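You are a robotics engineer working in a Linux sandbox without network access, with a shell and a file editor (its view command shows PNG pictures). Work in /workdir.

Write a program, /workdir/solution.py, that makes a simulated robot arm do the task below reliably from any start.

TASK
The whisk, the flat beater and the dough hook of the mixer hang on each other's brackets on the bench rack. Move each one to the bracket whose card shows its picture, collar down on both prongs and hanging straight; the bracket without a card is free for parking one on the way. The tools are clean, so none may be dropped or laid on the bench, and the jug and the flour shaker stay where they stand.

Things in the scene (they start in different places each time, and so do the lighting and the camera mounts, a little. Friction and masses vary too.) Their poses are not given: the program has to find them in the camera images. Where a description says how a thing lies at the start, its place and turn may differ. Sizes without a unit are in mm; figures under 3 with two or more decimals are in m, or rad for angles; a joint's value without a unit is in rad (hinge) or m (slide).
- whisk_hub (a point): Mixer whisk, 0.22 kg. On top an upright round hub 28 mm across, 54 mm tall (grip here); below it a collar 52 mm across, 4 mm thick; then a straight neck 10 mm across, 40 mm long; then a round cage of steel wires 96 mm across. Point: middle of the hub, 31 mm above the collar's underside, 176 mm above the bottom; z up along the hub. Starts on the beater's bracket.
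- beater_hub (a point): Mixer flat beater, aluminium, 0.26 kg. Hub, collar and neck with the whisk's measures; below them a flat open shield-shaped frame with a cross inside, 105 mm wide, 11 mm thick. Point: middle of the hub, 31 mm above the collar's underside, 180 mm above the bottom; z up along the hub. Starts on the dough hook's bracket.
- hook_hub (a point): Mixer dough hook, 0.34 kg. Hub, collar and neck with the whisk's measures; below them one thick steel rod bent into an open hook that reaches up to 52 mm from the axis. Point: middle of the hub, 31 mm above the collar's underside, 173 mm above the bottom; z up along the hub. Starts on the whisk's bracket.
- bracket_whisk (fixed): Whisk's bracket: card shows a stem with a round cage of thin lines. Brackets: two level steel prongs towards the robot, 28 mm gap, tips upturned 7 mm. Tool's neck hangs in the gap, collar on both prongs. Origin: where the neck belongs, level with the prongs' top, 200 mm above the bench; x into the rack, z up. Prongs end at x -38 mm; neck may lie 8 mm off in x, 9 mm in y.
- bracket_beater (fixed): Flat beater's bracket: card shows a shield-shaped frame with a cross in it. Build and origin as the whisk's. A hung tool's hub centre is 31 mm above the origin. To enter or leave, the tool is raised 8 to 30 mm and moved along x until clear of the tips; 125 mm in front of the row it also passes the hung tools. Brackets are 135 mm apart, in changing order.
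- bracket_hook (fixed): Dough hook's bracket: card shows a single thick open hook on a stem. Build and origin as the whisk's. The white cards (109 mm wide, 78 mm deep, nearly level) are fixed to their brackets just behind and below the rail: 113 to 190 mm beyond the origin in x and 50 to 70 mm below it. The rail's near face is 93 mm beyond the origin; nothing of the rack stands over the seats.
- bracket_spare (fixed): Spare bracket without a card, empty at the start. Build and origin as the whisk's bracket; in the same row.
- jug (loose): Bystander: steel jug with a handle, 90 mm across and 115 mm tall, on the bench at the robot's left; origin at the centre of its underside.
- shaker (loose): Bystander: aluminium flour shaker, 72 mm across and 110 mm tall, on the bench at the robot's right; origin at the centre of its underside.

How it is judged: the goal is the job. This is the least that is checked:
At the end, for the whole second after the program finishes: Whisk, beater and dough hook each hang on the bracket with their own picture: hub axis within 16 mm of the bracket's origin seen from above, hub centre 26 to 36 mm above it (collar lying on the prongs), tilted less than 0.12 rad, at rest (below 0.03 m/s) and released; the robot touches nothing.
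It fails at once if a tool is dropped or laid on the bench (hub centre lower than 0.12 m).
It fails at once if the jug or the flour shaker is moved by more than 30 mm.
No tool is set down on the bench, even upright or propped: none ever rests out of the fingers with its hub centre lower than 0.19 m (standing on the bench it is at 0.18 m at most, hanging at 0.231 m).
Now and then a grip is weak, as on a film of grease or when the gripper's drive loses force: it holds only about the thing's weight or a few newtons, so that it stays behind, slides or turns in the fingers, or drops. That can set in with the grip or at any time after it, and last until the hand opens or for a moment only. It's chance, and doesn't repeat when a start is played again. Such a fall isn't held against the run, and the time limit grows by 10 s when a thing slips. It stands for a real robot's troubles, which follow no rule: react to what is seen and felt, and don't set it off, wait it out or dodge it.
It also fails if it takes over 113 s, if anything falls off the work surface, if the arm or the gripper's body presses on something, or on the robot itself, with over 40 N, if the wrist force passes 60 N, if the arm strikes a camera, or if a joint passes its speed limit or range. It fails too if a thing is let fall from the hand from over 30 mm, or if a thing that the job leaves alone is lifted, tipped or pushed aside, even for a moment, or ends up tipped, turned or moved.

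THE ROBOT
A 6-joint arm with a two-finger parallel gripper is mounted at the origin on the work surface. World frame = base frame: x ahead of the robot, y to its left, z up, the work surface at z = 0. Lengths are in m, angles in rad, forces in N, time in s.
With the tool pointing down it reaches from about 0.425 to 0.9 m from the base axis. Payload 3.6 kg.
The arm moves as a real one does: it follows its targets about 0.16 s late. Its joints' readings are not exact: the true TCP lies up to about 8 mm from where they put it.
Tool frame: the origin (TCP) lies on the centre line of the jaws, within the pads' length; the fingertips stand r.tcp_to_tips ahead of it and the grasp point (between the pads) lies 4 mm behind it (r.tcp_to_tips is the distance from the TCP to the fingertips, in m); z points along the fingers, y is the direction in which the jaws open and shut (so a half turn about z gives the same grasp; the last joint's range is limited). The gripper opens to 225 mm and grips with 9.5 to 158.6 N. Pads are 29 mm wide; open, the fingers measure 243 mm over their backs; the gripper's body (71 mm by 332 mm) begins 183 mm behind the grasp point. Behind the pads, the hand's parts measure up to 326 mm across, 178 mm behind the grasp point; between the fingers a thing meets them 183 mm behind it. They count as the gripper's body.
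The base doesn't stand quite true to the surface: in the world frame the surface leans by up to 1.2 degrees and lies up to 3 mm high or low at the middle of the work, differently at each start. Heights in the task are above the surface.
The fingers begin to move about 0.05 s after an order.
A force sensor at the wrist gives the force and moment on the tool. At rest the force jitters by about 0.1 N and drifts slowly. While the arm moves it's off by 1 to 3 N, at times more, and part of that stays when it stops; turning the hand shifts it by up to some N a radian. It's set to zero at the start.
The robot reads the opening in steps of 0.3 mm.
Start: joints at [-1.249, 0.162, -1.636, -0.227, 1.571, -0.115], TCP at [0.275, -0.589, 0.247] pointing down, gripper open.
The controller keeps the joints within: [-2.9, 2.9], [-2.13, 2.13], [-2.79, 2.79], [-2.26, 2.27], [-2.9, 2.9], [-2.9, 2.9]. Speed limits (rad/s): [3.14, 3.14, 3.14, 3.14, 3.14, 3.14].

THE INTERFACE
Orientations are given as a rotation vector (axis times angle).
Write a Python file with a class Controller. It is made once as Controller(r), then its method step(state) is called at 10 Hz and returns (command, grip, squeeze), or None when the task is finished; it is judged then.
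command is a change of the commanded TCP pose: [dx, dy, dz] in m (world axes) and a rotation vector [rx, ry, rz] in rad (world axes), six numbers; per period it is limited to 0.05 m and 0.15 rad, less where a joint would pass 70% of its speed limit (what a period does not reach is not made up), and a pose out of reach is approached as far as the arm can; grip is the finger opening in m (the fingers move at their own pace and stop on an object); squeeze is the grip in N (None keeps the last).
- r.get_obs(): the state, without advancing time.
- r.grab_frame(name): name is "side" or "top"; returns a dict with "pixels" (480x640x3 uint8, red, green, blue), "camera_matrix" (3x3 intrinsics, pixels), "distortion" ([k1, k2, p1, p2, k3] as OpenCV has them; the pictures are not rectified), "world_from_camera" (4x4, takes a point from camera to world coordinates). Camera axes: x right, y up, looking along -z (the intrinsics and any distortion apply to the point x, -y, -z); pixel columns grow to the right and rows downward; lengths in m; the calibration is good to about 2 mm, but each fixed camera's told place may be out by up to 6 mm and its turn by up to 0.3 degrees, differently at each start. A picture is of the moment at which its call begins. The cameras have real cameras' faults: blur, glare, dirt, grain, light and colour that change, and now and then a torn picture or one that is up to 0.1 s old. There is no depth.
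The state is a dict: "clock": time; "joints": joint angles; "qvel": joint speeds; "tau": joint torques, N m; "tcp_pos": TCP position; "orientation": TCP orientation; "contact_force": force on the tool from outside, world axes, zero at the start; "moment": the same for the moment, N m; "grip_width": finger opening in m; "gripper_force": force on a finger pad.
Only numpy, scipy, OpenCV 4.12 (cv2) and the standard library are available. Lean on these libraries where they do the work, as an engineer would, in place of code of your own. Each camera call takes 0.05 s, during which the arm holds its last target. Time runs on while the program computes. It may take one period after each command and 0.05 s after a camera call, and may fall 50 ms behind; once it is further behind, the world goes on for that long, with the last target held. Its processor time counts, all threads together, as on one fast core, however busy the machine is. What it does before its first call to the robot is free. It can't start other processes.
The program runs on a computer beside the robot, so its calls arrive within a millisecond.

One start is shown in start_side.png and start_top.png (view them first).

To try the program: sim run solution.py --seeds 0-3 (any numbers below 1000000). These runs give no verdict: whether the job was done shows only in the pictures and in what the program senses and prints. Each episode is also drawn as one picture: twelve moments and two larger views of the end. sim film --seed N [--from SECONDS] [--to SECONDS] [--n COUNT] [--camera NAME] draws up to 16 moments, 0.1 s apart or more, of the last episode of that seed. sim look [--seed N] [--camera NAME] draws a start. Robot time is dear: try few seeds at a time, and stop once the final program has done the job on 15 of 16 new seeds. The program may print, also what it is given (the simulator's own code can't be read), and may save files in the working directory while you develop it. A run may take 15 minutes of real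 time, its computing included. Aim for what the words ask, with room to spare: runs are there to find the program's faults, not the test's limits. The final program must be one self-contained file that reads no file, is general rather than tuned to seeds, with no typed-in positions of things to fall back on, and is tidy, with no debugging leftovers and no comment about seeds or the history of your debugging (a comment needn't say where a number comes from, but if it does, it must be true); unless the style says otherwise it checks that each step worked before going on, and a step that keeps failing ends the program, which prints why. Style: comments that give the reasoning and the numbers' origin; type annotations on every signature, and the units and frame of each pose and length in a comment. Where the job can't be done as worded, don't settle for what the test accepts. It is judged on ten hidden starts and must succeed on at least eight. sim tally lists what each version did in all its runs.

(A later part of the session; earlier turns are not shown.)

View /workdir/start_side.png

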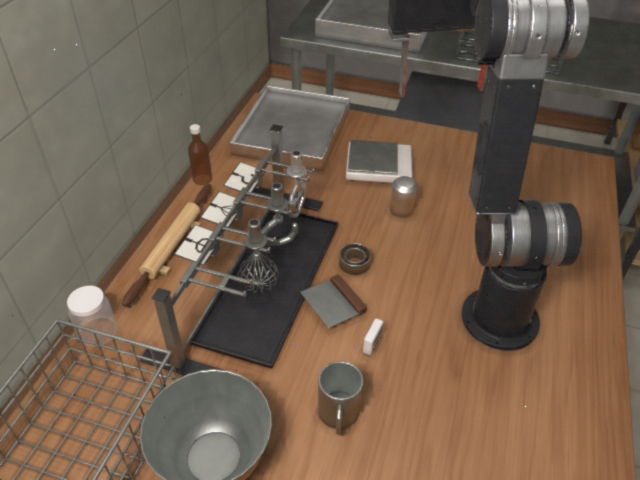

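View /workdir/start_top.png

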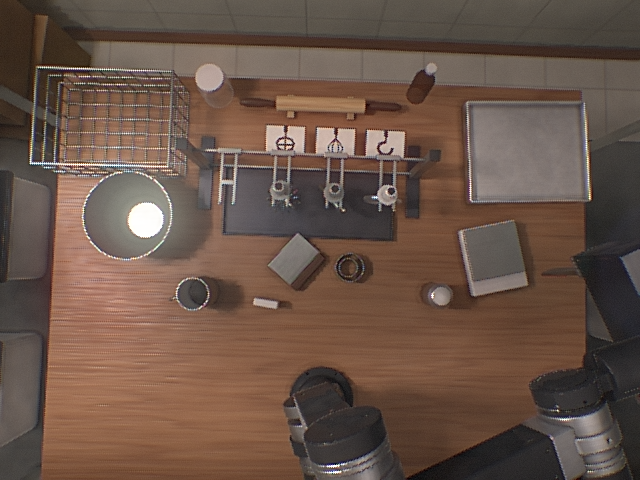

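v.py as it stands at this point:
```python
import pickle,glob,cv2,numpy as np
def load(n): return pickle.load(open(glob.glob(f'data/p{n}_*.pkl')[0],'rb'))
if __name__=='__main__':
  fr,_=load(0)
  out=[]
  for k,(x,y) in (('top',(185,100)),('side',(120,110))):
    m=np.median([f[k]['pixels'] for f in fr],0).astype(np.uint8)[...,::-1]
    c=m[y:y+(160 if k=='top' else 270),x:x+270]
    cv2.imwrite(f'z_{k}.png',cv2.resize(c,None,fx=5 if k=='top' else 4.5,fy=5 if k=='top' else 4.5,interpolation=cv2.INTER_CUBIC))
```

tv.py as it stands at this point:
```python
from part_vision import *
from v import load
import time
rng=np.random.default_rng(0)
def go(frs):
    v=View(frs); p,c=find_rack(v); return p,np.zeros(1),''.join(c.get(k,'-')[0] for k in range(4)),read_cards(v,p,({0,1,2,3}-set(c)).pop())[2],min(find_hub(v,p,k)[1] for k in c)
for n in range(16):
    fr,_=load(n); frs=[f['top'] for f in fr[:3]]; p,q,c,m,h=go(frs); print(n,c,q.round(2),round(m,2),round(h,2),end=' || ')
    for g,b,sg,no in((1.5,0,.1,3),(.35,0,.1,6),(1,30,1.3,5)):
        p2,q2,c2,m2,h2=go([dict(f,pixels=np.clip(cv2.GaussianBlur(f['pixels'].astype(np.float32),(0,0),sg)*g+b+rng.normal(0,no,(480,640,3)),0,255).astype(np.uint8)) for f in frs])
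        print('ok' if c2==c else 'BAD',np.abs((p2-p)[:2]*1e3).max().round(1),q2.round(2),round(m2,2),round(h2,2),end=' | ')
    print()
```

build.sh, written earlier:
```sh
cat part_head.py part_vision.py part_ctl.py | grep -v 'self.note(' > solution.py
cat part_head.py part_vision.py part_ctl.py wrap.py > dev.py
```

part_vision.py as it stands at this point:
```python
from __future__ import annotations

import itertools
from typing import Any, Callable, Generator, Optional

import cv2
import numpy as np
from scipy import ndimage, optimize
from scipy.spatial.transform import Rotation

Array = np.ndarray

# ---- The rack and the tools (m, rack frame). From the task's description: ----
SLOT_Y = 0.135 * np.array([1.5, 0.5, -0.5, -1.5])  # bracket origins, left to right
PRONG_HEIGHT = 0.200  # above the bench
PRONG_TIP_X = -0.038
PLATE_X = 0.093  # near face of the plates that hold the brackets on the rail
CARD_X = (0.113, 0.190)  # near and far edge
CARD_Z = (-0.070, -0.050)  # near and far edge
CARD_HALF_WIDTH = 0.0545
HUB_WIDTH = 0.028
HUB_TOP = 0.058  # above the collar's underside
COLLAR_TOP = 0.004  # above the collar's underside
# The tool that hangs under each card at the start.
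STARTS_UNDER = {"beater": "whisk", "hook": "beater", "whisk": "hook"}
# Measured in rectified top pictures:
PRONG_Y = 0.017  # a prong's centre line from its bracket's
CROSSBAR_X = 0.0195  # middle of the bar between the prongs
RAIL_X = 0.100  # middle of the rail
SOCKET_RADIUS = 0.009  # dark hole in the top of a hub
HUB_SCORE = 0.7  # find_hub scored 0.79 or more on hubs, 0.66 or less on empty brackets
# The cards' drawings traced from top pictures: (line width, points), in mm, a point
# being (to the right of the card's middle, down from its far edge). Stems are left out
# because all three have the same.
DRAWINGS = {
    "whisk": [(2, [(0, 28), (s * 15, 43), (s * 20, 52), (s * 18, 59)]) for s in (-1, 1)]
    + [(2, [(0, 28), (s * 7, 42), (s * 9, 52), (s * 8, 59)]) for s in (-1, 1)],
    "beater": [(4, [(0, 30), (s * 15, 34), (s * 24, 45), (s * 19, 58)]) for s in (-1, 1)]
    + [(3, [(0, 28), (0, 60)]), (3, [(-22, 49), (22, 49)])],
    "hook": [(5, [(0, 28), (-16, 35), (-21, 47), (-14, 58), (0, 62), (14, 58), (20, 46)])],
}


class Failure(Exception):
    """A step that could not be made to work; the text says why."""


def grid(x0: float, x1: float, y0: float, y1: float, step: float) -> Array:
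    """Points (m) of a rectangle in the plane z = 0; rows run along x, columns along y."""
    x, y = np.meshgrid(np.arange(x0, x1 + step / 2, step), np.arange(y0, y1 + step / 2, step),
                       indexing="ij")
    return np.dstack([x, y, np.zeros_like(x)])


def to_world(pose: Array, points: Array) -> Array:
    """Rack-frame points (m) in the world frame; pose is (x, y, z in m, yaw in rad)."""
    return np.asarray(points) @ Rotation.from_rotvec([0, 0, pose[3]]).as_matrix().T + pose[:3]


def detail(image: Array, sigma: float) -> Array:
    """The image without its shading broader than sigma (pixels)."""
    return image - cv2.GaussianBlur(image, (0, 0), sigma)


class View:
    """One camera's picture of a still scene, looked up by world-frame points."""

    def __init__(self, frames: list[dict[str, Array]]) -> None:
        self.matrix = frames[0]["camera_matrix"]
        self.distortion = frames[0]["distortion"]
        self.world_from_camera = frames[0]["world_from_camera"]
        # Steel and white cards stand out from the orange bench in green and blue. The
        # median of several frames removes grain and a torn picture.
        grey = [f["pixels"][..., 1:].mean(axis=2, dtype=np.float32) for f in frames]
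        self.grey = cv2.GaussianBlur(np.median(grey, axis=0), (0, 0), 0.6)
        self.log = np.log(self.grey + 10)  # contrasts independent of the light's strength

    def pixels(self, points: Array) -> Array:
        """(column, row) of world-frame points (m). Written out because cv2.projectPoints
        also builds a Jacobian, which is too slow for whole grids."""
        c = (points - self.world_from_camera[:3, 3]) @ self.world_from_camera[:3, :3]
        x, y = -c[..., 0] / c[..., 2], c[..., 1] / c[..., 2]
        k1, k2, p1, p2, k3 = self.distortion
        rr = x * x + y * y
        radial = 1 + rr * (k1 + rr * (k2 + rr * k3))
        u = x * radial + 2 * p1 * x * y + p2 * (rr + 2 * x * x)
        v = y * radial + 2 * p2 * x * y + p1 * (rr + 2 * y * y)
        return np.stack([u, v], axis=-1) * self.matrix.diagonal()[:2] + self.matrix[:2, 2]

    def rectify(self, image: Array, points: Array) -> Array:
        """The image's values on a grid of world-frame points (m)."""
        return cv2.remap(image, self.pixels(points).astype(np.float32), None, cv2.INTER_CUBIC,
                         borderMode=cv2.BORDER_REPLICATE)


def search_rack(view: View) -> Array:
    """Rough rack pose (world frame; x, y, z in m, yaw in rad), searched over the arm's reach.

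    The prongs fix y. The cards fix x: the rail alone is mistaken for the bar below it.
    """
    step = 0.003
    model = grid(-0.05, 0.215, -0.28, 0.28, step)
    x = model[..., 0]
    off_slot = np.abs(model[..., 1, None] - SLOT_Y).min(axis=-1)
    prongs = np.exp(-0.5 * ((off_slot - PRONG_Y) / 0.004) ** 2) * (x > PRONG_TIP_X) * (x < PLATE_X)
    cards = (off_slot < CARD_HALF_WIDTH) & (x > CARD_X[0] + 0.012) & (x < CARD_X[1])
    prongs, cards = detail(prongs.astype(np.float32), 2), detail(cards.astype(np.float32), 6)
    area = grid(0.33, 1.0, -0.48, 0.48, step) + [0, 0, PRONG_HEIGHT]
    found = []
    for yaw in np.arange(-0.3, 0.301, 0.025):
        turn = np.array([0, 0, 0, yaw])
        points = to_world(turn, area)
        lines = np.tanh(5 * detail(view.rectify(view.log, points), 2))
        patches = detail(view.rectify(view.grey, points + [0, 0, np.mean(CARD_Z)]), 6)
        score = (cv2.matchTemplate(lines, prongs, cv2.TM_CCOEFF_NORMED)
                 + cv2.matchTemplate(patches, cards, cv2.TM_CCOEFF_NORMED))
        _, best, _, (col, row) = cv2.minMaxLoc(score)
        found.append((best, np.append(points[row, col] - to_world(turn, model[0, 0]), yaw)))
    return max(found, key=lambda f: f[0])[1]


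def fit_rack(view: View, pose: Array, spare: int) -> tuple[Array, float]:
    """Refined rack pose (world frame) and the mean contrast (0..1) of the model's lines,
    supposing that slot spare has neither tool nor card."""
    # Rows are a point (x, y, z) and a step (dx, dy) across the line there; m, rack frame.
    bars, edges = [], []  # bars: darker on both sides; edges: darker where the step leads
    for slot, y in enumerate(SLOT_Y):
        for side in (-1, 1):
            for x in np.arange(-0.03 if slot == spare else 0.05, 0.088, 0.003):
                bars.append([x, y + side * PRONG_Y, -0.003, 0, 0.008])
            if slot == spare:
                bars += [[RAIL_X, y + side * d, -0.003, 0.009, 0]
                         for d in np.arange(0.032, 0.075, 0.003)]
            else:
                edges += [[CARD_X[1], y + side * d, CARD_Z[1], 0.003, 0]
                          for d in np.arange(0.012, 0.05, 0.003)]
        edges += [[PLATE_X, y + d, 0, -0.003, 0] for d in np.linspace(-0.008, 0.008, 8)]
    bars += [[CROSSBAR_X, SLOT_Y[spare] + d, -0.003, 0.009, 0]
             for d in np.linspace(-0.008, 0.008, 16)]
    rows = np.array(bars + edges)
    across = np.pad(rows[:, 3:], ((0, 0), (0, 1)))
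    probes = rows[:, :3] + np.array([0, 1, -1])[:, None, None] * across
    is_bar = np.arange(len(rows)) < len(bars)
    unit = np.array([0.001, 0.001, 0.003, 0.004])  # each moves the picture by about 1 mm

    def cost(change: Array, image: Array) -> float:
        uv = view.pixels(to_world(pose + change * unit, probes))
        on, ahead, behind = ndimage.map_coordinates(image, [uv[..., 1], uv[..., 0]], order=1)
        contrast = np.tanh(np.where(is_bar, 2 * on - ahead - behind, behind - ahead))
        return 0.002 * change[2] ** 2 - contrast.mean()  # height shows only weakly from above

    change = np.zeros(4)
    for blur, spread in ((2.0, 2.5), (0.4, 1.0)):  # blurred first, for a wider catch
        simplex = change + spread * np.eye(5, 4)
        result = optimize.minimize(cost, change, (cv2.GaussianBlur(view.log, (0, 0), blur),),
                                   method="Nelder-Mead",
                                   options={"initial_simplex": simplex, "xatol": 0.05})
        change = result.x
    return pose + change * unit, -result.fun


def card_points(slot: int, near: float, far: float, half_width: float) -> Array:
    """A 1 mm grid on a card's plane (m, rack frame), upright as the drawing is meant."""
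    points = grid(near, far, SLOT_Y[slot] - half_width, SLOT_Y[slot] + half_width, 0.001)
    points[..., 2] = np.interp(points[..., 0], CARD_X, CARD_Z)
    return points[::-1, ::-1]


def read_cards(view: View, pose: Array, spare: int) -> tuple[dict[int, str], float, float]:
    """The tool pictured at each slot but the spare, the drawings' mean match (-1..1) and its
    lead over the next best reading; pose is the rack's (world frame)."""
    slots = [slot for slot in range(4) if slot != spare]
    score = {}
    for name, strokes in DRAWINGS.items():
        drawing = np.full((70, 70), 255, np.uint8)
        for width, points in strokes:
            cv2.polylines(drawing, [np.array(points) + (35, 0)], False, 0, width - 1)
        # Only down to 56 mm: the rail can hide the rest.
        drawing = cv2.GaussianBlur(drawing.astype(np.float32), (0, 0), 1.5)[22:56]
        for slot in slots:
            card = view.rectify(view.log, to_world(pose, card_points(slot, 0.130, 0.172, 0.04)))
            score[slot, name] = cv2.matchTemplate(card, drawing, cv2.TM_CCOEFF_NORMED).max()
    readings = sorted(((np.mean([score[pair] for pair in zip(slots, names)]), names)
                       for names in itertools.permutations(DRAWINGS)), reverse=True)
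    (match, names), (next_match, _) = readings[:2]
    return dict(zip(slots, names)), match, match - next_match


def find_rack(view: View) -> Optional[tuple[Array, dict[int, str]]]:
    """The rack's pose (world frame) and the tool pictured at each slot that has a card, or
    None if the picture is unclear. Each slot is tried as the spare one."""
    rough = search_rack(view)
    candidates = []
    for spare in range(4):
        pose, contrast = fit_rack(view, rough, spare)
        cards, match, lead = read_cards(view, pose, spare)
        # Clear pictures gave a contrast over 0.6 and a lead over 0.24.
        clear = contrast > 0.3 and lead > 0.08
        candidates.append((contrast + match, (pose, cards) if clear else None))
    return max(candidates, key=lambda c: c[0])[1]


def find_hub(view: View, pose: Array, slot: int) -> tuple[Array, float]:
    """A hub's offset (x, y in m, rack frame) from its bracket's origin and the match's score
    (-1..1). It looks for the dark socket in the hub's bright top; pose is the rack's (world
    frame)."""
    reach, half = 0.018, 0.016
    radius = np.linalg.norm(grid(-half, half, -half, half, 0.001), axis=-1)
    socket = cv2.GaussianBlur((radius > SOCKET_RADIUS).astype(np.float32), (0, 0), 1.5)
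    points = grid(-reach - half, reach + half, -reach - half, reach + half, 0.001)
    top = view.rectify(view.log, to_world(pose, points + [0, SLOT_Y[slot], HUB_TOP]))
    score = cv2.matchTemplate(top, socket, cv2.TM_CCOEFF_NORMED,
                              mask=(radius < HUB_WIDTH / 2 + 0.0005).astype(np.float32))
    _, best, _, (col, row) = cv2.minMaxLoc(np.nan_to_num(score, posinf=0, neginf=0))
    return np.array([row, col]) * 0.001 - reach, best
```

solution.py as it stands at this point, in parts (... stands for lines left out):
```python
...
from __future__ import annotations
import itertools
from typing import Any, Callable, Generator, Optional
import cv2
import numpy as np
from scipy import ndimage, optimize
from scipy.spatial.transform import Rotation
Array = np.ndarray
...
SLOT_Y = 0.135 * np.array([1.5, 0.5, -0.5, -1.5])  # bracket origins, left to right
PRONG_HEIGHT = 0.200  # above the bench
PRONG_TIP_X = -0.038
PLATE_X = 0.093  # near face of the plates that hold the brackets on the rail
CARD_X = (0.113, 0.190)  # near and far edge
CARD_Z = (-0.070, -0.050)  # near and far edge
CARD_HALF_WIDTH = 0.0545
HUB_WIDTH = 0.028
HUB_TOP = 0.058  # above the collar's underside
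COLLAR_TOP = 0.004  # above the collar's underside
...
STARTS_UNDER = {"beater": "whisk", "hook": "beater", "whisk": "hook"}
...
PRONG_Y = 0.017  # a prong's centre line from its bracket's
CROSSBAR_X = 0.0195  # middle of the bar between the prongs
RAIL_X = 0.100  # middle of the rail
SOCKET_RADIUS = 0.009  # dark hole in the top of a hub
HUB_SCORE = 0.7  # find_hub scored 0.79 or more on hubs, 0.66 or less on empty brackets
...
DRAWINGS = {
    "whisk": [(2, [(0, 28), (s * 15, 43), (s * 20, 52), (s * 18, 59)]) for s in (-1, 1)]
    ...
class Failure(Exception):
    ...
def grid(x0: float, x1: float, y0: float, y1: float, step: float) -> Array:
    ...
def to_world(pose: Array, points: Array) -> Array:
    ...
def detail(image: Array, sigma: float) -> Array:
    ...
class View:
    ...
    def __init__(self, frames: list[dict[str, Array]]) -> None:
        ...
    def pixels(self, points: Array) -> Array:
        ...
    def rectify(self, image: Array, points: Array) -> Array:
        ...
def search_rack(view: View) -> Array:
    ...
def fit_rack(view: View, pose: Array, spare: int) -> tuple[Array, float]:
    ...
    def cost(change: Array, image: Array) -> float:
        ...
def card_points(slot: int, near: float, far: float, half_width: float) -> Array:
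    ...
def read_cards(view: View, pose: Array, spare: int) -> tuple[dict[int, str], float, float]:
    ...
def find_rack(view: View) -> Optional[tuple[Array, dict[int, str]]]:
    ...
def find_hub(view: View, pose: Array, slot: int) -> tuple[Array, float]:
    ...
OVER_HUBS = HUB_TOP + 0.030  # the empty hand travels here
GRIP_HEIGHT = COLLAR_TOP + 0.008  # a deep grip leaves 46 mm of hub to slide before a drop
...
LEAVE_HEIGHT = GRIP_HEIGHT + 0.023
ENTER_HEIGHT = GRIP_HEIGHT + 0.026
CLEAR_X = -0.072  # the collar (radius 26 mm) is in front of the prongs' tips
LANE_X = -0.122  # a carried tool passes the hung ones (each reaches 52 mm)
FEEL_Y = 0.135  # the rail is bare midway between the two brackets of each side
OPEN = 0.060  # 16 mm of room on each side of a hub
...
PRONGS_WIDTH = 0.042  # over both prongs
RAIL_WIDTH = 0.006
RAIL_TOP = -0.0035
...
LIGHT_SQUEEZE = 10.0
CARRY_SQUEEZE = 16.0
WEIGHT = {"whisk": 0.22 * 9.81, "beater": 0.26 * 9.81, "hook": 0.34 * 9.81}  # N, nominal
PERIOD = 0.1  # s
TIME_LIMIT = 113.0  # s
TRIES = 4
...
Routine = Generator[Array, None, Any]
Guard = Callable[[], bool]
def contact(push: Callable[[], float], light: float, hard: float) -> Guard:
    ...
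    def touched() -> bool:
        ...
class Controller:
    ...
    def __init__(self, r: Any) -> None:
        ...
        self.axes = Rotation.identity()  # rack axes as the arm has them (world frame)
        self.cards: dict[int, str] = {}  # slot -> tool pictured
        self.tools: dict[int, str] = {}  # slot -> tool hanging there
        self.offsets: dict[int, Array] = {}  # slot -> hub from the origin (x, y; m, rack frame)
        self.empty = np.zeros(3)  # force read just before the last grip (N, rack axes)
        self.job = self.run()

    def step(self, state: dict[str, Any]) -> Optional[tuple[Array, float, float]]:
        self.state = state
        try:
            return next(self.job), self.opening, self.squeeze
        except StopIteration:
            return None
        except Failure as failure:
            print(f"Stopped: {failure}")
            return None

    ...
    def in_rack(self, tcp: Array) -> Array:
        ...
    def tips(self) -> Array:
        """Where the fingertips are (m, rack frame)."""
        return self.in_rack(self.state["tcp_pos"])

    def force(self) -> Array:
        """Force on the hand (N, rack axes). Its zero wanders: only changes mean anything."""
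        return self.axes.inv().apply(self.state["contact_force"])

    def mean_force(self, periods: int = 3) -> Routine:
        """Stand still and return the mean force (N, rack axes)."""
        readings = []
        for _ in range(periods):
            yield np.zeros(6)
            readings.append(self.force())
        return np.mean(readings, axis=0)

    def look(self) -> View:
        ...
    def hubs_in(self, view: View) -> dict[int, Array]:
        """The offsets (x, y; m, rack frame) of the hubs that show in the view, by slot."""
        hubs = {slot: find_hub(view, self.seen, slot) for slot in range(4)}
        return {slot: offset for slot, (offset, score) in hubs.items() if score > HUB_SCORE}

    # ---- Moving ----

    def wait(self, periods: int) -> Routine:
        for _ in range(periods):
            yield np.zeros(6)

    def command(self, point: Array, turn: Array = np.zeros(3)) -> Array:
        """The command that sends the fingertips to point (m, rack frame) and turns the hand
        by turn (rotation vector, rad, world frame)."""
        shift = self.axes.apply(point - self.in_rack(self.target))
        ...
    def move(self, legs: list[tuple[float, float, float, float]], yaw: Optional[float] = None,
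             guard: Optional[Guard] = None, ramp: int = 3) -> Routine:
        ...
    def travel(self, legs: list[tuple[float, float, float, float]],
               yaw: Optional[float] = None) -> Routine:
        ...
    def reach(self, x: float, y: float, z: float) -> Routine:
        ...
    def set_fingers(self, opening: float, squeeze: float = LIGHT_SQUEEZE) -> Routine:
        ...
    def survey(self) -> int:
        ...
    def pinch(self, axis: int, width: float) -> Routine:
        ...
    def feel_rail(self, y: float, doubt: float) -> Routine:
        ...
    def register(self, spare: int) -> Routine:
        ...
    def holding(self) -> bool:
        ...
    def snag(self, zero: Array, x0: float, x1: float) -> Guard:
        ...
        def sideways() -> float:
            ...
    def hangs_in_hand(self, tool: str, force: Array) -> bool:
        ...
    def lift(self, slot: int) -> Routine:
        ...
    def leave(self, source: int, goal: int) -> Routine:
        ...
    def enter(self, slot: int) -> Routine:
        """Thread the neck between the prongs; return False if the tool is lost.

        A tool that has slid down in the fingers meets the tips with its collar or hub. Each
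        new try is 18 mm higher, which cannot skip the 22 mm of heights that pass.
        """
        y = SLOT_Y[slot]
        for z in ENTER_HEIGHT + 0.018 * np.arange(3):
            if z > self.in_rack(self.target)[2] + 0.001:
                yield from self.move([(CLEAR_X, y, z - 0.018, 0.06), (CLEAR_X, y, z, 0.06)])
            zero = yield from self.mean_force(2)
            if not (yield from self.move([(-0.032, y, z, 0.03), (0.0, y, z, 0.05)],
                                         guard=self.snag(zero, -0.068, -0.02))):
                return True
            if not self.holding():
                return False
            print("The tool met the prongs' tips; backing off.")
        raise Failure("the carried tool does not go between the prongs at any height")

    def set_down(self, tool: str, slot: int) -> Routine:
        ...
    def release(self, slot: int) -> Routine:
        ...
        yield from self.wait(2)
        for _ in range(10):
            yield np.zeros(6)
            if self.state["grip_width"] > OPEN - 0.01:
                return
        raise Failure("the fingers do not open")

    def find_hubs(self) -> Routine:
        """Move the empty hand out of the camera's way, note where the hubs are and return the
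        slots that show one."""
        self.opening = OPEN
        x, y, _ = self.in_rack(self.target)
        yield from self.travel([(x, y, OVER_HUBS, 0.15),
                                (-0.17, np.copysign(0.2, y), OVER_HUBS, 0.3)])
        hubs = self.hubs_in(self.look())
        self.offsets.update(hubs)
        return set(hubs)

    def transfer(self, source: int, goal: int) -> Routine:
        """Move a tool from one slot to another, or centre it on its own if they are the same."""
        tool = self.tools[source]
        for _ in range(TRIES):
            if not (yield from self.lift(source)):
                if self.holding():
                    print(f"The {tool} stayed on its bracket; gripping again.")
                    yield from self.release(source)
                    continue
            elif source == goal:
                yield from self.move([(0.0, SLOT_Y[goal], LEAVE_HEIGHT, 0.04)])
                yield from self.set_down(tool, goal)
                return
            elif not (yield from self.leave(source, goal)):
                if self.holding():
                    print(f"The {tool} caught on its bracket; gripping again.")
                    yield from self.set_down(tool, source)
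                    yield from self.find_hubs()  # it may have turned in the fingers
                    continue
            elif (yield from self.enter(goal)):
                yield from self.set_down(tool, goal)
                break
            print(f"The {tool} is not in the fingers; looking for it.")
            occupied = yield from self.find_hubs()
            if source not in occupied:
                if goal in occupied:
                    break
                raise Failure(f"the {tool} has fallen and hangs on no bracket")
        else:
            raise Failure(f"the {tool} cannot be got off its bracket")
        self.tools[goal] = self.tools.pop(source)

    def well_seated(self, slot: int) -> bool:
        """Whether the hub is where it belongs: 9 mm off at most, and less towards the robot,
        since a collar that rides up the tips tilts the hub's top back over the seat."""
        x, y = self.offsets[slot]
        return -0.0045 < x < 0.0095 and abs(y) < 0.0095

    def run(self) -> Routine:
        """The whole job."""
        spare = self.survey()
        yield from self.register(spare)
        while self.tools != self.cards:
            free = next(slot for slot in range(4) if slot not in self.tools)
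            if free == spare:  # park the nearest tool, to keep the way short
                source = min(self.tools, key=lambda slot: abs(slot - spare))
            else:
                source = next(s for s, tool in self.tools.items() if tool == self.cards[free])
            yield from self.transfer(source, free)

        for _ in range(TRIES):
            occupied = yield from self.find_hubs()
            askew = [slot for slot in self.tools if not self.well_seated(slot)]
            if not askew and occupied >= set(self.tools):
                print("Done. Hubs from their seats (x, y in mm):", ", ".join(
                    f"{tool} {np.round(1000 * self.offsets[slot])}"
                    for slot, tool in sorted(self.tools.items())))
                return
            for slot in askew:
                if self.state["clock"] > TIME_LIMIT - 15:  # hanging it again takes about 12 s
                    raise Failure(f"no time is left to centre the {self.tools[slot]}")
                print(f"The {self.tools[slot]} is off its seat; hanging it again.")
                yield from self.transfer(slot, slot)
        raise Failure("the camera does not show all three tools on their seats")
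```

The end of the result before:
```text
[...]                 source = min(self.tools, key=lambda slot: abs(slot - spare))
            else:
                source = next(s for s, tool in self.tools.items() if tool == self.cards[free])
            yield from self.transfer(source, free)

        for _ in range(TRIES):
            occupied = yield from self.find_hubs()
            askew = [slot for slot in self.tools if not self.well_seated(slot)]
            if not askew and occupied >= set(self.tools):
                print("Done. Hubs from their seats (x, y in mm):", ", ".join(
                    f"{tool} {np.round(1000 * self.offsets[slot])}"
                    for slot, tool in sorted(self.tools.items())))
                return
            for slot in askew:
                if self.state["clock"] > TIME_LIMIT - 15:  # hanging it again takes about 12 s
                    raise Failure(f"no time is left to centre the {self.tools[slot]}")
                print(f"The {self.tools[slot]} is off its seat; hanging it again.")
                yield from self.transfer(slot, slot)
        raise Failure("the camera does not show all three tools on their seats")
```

```bash
cd /workdir; cat > tc.py <<'E'
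from part_vision import *
from v import load
def find_collar(view,pose,slot,hub):
    a=np.linspace(-1.3,1.3,41); out=np.stack([-np.cos(a),np.sin(a),0*a],1)
    xs=np.arange(-.022,.0121,.001)
    c=np.stack([xs,0*xs+SLOT_Y[slot]+hub[1],0*xs+.002],1)[:,None]
    i,o=(view.rectify(view.log,to_world(pose,c+out*r)) for r in (.023,.029))
    sc=np.tanh(3*(i-o)).mean(1); return xs[sc.argmax()],sc.max(),np.sort(sc[np.abs(xs-xs[sc.argmax()])>.007])[-1]
for n in range(16):
    fr,_=load(n); v=View([f['top'] for f in fr[:3]]); p,c=find_rack(v); print(n,end=' ')
    for k in c:
        h,_=find_hub(v,p,k); x,q,q2=find_collar(v,p,k,h); print('%s hub %.0f d %.0f (%.2f %.2f)'%(c[k][0],h[0]*1e3,(x-h[0])*1e3,q,q2),end=' | ')
    print()
fr,_=load(7); rng=np.random.default_rng(0)
v=View([dict(f['top'],pixels=np.clip(f['top']['pixels']*1.5,0,255).astype(np.uint8)) for f in fr[:3]]); r=search_rack(v)
for s in range(4):
    p,q=fit_rack(v,r,s); print(s,q,read_cards(v,p,s),[round(find_hub(v,p,k)[1],2) for k in range(4)])
im=cv2.imread('pics/film_27_9.png'); cv2.imwrite('z_top.png',np.hstack([cv2.resize(im[740:920,170:430],None,fx=3,fy=3,interpolation=cv2.INTER_CUBIC),cv2.resize(im[790:970,700:960],None,fx=3,fy=3,interpolation=cv2.INTER_CUBIC),cv2.resize(cv2.cvtColor(v.grey[90:270,180:470].clip(0,255).astype(np.uint8),cv2.COLOR_GRAY2BGR),None,fx=3,fy=3)]))
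E
python3 tc.py
```

View /workdir/z_top.png

```text
0 b hub -1 d -1 (0.56 0.25) | w hub 3 d 0 (0.75 0.29) | h hub 0 d -1 (0.82 0.25) | 
1 w hub 10 d -1 (0.82 0.40) | h hub 7 d -1 (0.87 0.37) | b hub 2 d -1 (0.84 0.40) | 
2 h hub 5 d 1 (0.81 0.27) | b hub 1 d -14 (0.67 0.49) | w hub -2 d 0 (0.47 0.35) | 
3 b hub 8 d 0 (0.71 0.20) | h hub 4 d 0 (0.88 0.48) | w hub 0 d 1 (0.77 0.42) | 
4 w hub 0 d -1 (0.76 0.13) | h hub 4 d 1 (0.89 0.35) | b hub -1 d 2 (0.65 0.54) | 
5 b hub 0 d 3 (0.62 0.45) | h hub 0 d 1 (0.83 0.51) | w hub -1 d 0 (0.45 0.37) | 
6 h hub 5 d -1 (0.74 0.38) | b hub 1 d -1 (0.71 0.44) | w hub 3 d -15 (0.76 0.74) | 
7 b hub -4 d 2 (0.77 0.31) | h hub 0 d 1 (0.91 0.40) | w hub 0 d 3 (0.82 0.39) | 
8 b hub 5 d 1 (0.75 0.37) | w hub 0 d 1 (0.56 0.51) | h hub 7 d 1 (0.82 0.49) | 
9 b hub 0 d -1 (0.89 0.60) | h hub 0 d 0 (0.96 0.47) | w hub 3 d -1 (0.70 0.36) | 
10 w hub 5 d -1 (0.73 0.24) | b hub 7 d -1 (0.58 0.46) | h hub 3 d -2 (0.90 0.21) | 
11 h hub 2 d 0 (0.66 0.29) | b hub -1 d 1 (0.54 0.29) | w hub -1 d -1 (0.41 0.20) | 
12 w hub -3 d 3 (0.79 0.42) | h hub 3 d 2 (0.74 0.43) | b hub 3 d 2 (0.65 0.42) | 
13 b hub 4 d 0 (0.75 0.30) | w hub 0 d -2 (0.59 0.29) | h hub 7 d 1 (0.86 0.09) | 
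14 b hub 2 d 2 (0.75 0.39) | h hub -4 d 3 (0.61 0.58) | w hub -3 d 1 (0.82 0.12) | 
15 w hub 5 d 2 (0.80 0.29) | b hub 5 d 2 (0.82 0.65) | h hub 4 d 1 (0.86 0.47) | 
0 0.40825401599243755 ({1: 'whisk', 2: 'hook', 3: 'beater'}, np.float32(0.14735965), np.float32(0.011280626)) [0.94, 0.55, 0.43, 0.74]
1 0.5397723104218634 ({0: 'hook', 2: 'beater', 3: 'whisk'}, np.float32(0.22546256), np.float32(0.0015370846)) [0.62, 0.34, 0.43, 0.74]
2 0.4985936584678116 ({0: 'whisk', 1: 'hook', 3: 'beater'}, np.float32(0.1951617), np.float32(0.0023848861)) [0.61, 0.34, 0.43, 0.74]
3 0.5697023081453669 ({0: 'beater', 1: 'whisk', 2: 'hook'}, np.float32(0.6586375), np.float32(0.14145142)) [0.93, 0.55, 0.96, 0.85]
```

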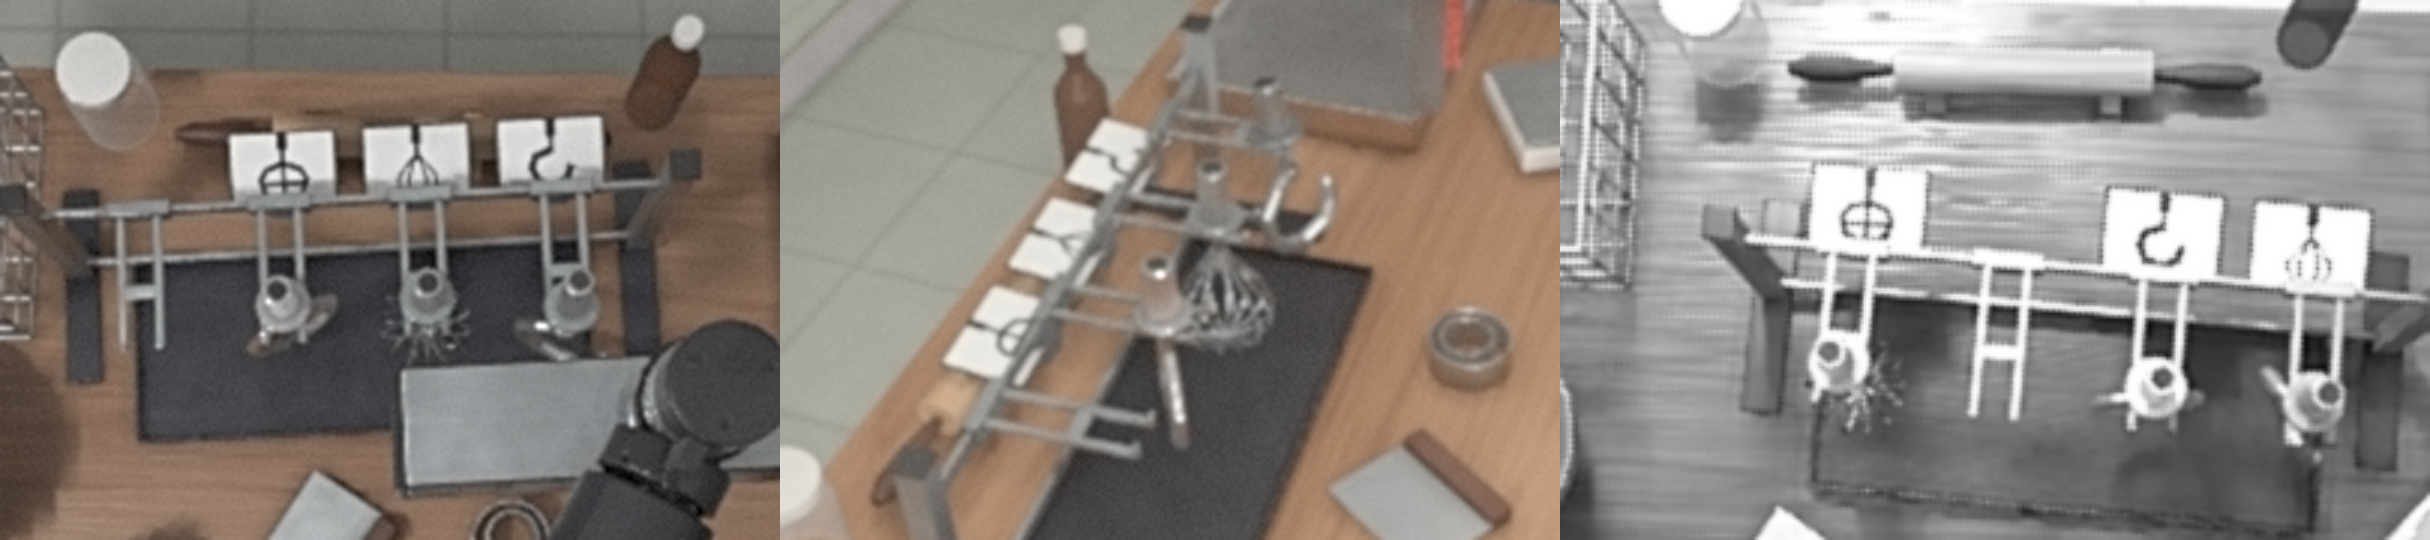

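```bash
cd /workdir; python3 - <<'E'
s=open('part_vision.py').read()
a=s.index("    change = np.zeros(4)\n"); b=s.index("        change = result.x")
s=s[:a]+'''    # The rough x can be off by more than a bar's width, so x and yaw are scanned first.
    blurred = cv2.GaussianBlur(view.log, (0, 0), 1.0)
    change = min((np.array([dx, 0.0, 0.0, turn]) for dx in range(-30, 31, 3)
                  for turn in range(-6, 7, 2)), key=lambda c: cost(c, blurred))
    for image, spread in ((blurred, 2.0), (view.log, 1.0)):
        simplex = change + spread * np.eye(5, 4)
        result = optimize.minimize(cost, change, (image,), method="Nelder-Mead",
                                   options={"initial_simplex": simplex, "xatol": 0.05})
'''+s[b:]
open('part_vision.py','w').write(s)
E
python3 tv.py; sed -i '/^fr,_=load(7)/,$d' tc.py; for w in 1.7 2.1; do echo $w; sed "s/-1.3,1.3,41/-$w,$w,61/" tc.py > tc2.py; python3 tc2.py; done
```

```text
0 bw-h [0.] 0.27 0.89 || ok 0.1 [0.] 0.3 0.91 | ok 0.1 [0.] 0.27 0.89 | ok 0.2 [0.] 0.15 0.79 | 
1 whb- [0.] 0.27 0.92 || ok 0.0 [0.] 0.31 0.94 | ok 0.1 [0.] 0.27 0.92 | ok 0.1 [0.] 0.17 0.85 | 
2 hbw- [0.] 0.26 0.89 || ok 0.1 [0.] 0.25 0.91 | ok 0.1 [0.] 0.26 0.9 | ok 0.3 [0.] 0.2 0.83 | 
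3 bh-w [0.] 0.29 0.88 || ok 0.1 [0.] 0.3 0.9 | ok 0.2 [0.] 0.29 0.88 | ok 0.6 [0.] 0.19 0.77 | 
4 whb- [0.] 0.26 0.9 || ok 0.1 [0.] 0.26 0.93 | ok 0.1 [0.] 0.26 0.89 | ok 0.2 [0.] 0.2 0.78 | 
5 b-hw [0.] 0.28 0.89 || ok 0.1 [0.] 0.26 0.9 | ok 0.1 [0.] 0.28 0.88 | ok 0.4 [0.] 0.21 0.72 | 
6 hbw- [0.] 0.26 0.93 || ok 0.2 [0.] 0.26 0.94 | ok 0.1 [0.] 0.25 0.93 | ok 0.3 [0.] 0.18 0.87 | 
7 b-hw [0.] 0.3 0.85 || ok 0.3 [0.] 0.29 0.85 | ok 0.0 [0.] 0.3 0.84 | ok 0.1 [0.] 0.22 0.67 | 
8 -bwh [0.] 0.28 0.89 || ok 0.4 [0.] 0.26 0.9 | ok 0.1 [0.] 0.28 0.87 | ok 0.3 [0.] 0.21 0.75 | 
9 -bhw [0.] 0.25 0.94 || ok 0.0 [0.] 0.26 0.94 | ok 0.1 [0.] 0.24 0.93 | ok 0.1 [0.] 0.14 0.87 | 
10 w-bh [0.] 0.25 0.89 || ok 0.2 [0.] 0.29 0.91 | ok 0.1 [0.] 0.24 0.88 | ok 0.7 [0.] 0.14 0.76 | 
11 h-bw [0.] 0.29 0.95 || ok 0.2 [0.] 0.29 0.96 | ok 0.1 [0.] 0.29 0.95 | ok 0.2 [0.] 0.23 0.88 | 
12 wh-b [0.] 0.29 0.88 || ok 0.1 [0.] 0.29 0.89 | ok 0.1 [0.] 0.29 0.87 | ok 0.3 [0.] 0.21 0.75 | 
13 b-wh [0.] 0.27 0.91 || ok 0.1 [0.] 0.27 0.94 | ok 0.0 [0.] 0.27 0.91 | ok 0.2 [0.] 0.2 0.85 | 
14 b-hw [0.] 0.26 0.79 || ok 0.4 [0.] 0.22 0.66 | ok 0.0 [0.] 0.26 0.73 | ok 0.4 [0.] 0.2 0.77 | 
15 wbh- [0.] 0.27 0.9 || ok 0.2 [0.] 0.27 0.91 | ok 0.1 [0.] 0.27 0.89 | ok 0.2 [0.] 0.2 0.82 | 
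1.7
0 b hub -1 d 0 (0.46 0.28) | w hub 3 d 0 (0.80 0.41) | h hub 0 d -1 (0.86 0.38) | 
1 w hub 10 d -1 (0.85 0.31) | h hub 7 d -1 (0.88 0.35) | b hub 2 d -1 (0.86 0.39) | 
2 h hub 5 d 1 (0.82 0.25) | b hub 1 d -13 (0.71 0.58) | w hub -2 d -1 (0.58 0.34) | 
3 b hub 8 d 0 (0.71 0.24) | h hub 4 d 0 (0.90 0.47) | w hub 0 d 1 (0.81 0.54) | 
4 w hub -1 d 0 (0.77 0.20) | h hub 4 d 1 (0.89 0.40) | b hub -1 d 2 (0.72 0.59) | 
5 b hub 0 d 3 (0.70 0.40) | h hub 0 d 1 (0.75 0.51) | w hub -1 d 1 (0.46 0.39) | 
6 h hub 5 d -1 (0.80 0.38) | b hub 1 d -1 (0.77 0.51) | w hub 3 d -1 (0.78 0.77) | 
7 b hub -4 d 2 (0.81 0.40) | h hub 0 d 1 (0.93 0.32) | w hub 0 d 2 (0.83 0.43) | 
8 b hub 5 d 1 (0.79 0.41) | w hub 0 d 1 (0.65 0.52) | h hub 7 d 1 (0.85 0.42) | 
9 b hub -1 d 0 (0.92 0.56) | h hub 0 d 0 (0.96 0.41) | w hub 3 d 0 (0.73 0.38) | 
10 w hub 5 d 0 (0.71 0.30) | b hub 7 d -1 (0.67 0.56) | h hub 3 d -1 (0.87 0.33) | 
11 h hub 2 d 0 (0.65 0.26) | b hub -1 d 1 (0.59 0.28) | w hub -1 d -2 (0.38 0.19) | 
12 w hub -3 d 3 (0.83 0.54) | h hub 3 d 2 (0.79 0.45) | b hub 3 d 2 (0.69 0.45) | 
13 b hub 5 d -1 (0.76 0.25) | w hub 0 d -1 (0.66 0.27) | h hub 7 d 1 (0.88 0.28) | 
14 b hub 2 d 2 (0.80 0.33) | h hub -4 d 3 (0.68 0.57) | w hub -3 d 1 (0.84 0.26) | 
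15 w hub 5 d 2 (0.83 0.41) | b hub 5 d 2 (0.86 0.58) | h hub 4 d 1 (0.89 0.35) | 
2.1
0 b hub -1 d -1 (0.50 0.31) | w hub 3 d 0 (0.83 0.49) | h hub 0 d -1 (0.87 0.49) | 
1 w hub 10 d -1 (0.84 0.34) | h hub 7 d -1 (0.90 0.43) | b hub 2 d -1 (0.88 0.47) | 
2 h hub 5 d -1 (0.71 0.32) | b hub 1 d -13 (0.72 0.65) | w hub -2 d 1 (0.65 0.54) | 
3 b hub 8 d 0 (0.72 0.30) | h hub 4 d 0 (0.92 0.54) | w hub 0 d 1 (0.82 0.61) | 
4 w hub -1 d -1 (0.69 0.30) | h hub 4 d 1 (0.91 0.48) | b hub -1 d 2 (0.76 0.62) | 
5 b hub 0 d 3 (0.75 0.35) | h hub 0 d 1 (0.79 0.57) | w hub -1 d -20 (0.41 0.40) | 
6 h hub 5 d -1 (0.80 0.47) | b hub 1 d -1 (0.81 0.54) | w hub 3 d -1 (0.82 0.76) | 
7 b hub -4 d 2 (0.81 0.46) | h hub 0 d 1 (0.94 0.43) | w hub 0 d 3 (0.76 0.51) | 
8 b hub 5 d 1 (0.80 0.45) | w hub 0 d 1 (0.71 0.57) | h hub 7 d 1 (0.87 0.51) | 
9 b hub -1 d 0 (0.93 0.62) | h hub 0 d 0 (0.97 0.50) | w hub 3 d 0 (0.74 0.39) | 
10 w hub 5 d -1 (0.69 0.36) | b hub 7 d -1 (0.72 0.62) | h hub 3 d -1 (0.84 0.45) | 
11 h hub 2 d 0 (0.69 0.32) | b hub -1 d 1 (0.61 0.33) | w hub -1 d -2 (0.28 0.18) | 
12 w hub -3 d 2 (0.76 0.51) | h hub 3 d 2 (0.83 0.55) | b hub 3 d 2 (0.73 0.48) | 
13 b hub 5 d -1 (0.66 0.35) | w hub 0 d -1 (0.69 0.27) | h hub 7 d 1 (0.88 0.39) | 
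14 b hub 2 d 2 (0.84 0.41) | h hub -4 d 3 (0.74 0.62) | w hub -3 d 0 (0.73 0.28) | 
15 w hub 5 d 2 (0.86 0.49) | b hub 5 d 2 (0.89 0.61) | h hub 4 d 1 (0.91 0.44) |
```

```bash
cd /workdir; cat >> part_vision.py <<'E'


def leans(view: View, pose: Array, slot: int, hub: Array) -> bool:
    """Whether a tool's collar has ridden up the prongs' tips. Its hub's top, at offset hub
    (x, y in m, rack frame), then still looks centred, but the collar's rim lies 7 mm or more
    nearer the robot than it should; pose is the rack's (world frame)."""
    angles = np.linspace(-1.7, 1.7, 61)  # the hub hides the far part of the rim
    outward = np.column_stack([-np.cos(angles), np.sin(angles), np.zeros_like(angles)])

    def rim_contrast(lags: range) -> float:  # the best one for the collar lags mm behind
        centres = np.array([[[hub[0] - lag / 1000, hub[1] + SLOT_Y[slot], COLLAR_TOP / 2]]
                            for lag in lags])
        inside, outside = (view.rectify(view.log, to_world(pose, centres + outward * radius))
                           for radius in (COLLAR_RADIUS - 0.003, COLLAR_RADIUS + 0.003))
        return np.tanh(3 * (inside - outside)).mean(axis=1).max()

    # The margin keeps the tool's body, seen below the collar, from passing for the rim.
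    return rim_contrast(range(7, 17)) > rim_contrast(range(-3, 4)) + 0.2
E
python3 - <<'E'
def rep(a,b):
    global s
    assert s.count(a)==1,a
    s=s.replace(a,b)
s=open('part_vision.py').read()
rep("COLLAR_TOP = 0.004","COLLAR_RADIUS = 0.026\nCOLLAR_TOP = 0.004")
rep("HUB_SCORE = 0.7  # find_hub scored 0.79 or more on hubs, 0.66 or less on empty brackets","HUB_SCORE = 0.73  # find_hub scored 0.79 or more on hubs, 0.68 or less on empty brackets")
open('part_vision.py','w').write(s)
s=open('part_ctl.py').read()
a=s.index("    def find_hubs("); b=s.index("    def transfer(")
s=s[:a]+'''    def inspect(self) -> Routine:
        """Move the empty hand out of the camera's way and note where the hubs are. Return,
        for each slot that shows one, whether its tool hangs straight and on its seat."""
        self.opening = OPEN
        x, y, _ = self.in_rack(self.target)
        yield from self.travel([(x, y, OVER_HUBS, 0.15),
                                (-0.17, np.copysign(0.2, y), OVER_HUBS, 0.3)])
        view = self.look()
        seated = {}
        for slot, hub in self.hubs_in(view).items():
            leaning = leans(view, self.seen, slot, hub)
            # A leaning hub's middle is about 7 mm nearer the robot than its top.
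            self.offsets[slot] = hub - [0.007 * leaning, 0]
            seated[slot] = not leaning and np.abs(hub).max() < 0.0085  # a neck has 8 to 9 mm
        return seated

'''+s[b:]
a=s.index("    def well_seated("); b=s.index("    def run(")
s=s[:a]+s[b:]
rep('''            occupied = yield from self.find_hubs()
            askew = [slot for slot in self.tools if not self.well_seated(slot)]
            if not askew and occupied >= set(self.tools):
''','''            seated = yield from self.inspect()
            if all(seated.get(slot) for slot in self.tools):
''')
rep("for slot in askew:","for slot in [k for k in self.tools if k in seated and not seated[k]]:")
s=s.replace("self.find_hubs()","self.inspect()")
rep('''        Each''' if 0 else '''        y = SLOT_Y[slot]
        for z in ENTER''','''        x, y = 0.0, SLOT_Y[slot]
        for z in ENTER''')
rep("(0.0, y, z, 0.05)],\n                                         guard","(x, y, z, 0.05)],\n                                         guard")
rep('''backing off.")
''','''backing off.")
            x = 0.003  # the tips have pushed the tool back a little in the fingers
''')
rep('''    def wait(self, periods: int) -> Routine:
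''','''    def wait(self, periods: int) -> Routine:
        """Hold the target."""
''')
rep("def mean_force(self, periods: int = 3)","def mean_force(self, periods: int)")
rep('''    def step(self, state: dict[str, Any]) -> Optional[tuple[Array, float, float]]:
''','''    def step(self, state: dict[str, Any]) -> Optional[tuple[Array, float, float]]:
        """The next change of pose (see Routine), opening (m) and squeeze (N); None at the end."""
''')
open('part_ctl.py','w').write(s)
E
sh build.sh; cat dev.py fake.py > devf.py; python3 - <<'E'
from solution import *
from v import load
n=0
for i in range(16):
    v=View([f['top'] for f in load(i)[0][:3]]); p,c=find_rack(v); n+=sum(leans(v,p,k,find_hub(v,p,k)[0]) for k in c)
print('false leans',n)
E
sim run devf.py --seeds 9
```

```text
false leans 0
seed 9: ran (91.53 s, 0.38 s of it while the program computed)
  peaks (forces smoothed over 0.04 s; joint_speed as a share of its limit): {'wrist_N': 26.64, 'joint_speed': 0.39}
  printed:
    0.0 {0: ([-10.0, -14.0], 0.69), 1: ([5.0, 4.0], 0.88), 2: ([0.0, 0.0], 0.94), 3: ([7.0, 2.0], 0.91)}
    6.8 pinch 0 0.013728 [-19.728    2.3525  16.8314] 0.09609149576052749
    11.7 touch 0.09609149576052749 -0.135 -0.0060965276003012644
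    14.9 pinch 0 0.012584000000000001 [-19.3334  -2.5899  17.1307] 0.0966320221435518
    18.7 touch 0.0966320221435518 0.135 -0.0051679909876282334
    23.2 pinch 1 0.042042 [ 5.6691 17.6012 -6.8778] 0.2047966162439342
    23.5 registered [-0.0057  0.0007 -0.0034] [-0.0062 -0.0002  0.0125]
    35.6 down True [0.0013 0.202  0.0161] [-1.1374  0.5303  9.4064]
    The whisk had slid 4 mm in the fingers.
    49.5 down True [0.0015 0.0674 0.0126] [-1.9213  0.162  11.7282]
    The hook stayed on its bracket; gripping again.
    65.4 down True [-0.0149 -0.2031  0.0179] [1.6861 0.094  5.7947]
    The hook had slid 6 mm in the fingers.
    79.1 down True [ 0.0015 -0.0677  0.0125] [-1.1074  0.3288 10.8428]
    81.3 {0: ([-10.0, -15.0], 0.68), 1: ([1.0, 0.0], 0.93), 2: ([2.0, -1.0], 0.88), 3: ([-2.0, -1.0], 0.88)}
    The hook is off its seat; hanging it again.
    88.1 down True [ 0.0003 -0.2029  0.0091] [-0.731   0.0546  2.0833]
    90.1 {0: ([-11.0, -15.0], 0.72), 1: ([1.0, -1.0], 0.92), 2: ([2.0, -1.0], 0.9), 3: ([-1.0, -2.0], 0.93)}
    Done. Hubs from their seats (x, y in mm): beater [ 1. -1.], whisk [ 2. -1.], hook [-1. -2.]
    /workdir/data/r_644_54.pkl
seed 9 drawn, picture: /workdir/pics/film_28_9.png
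1 run
```

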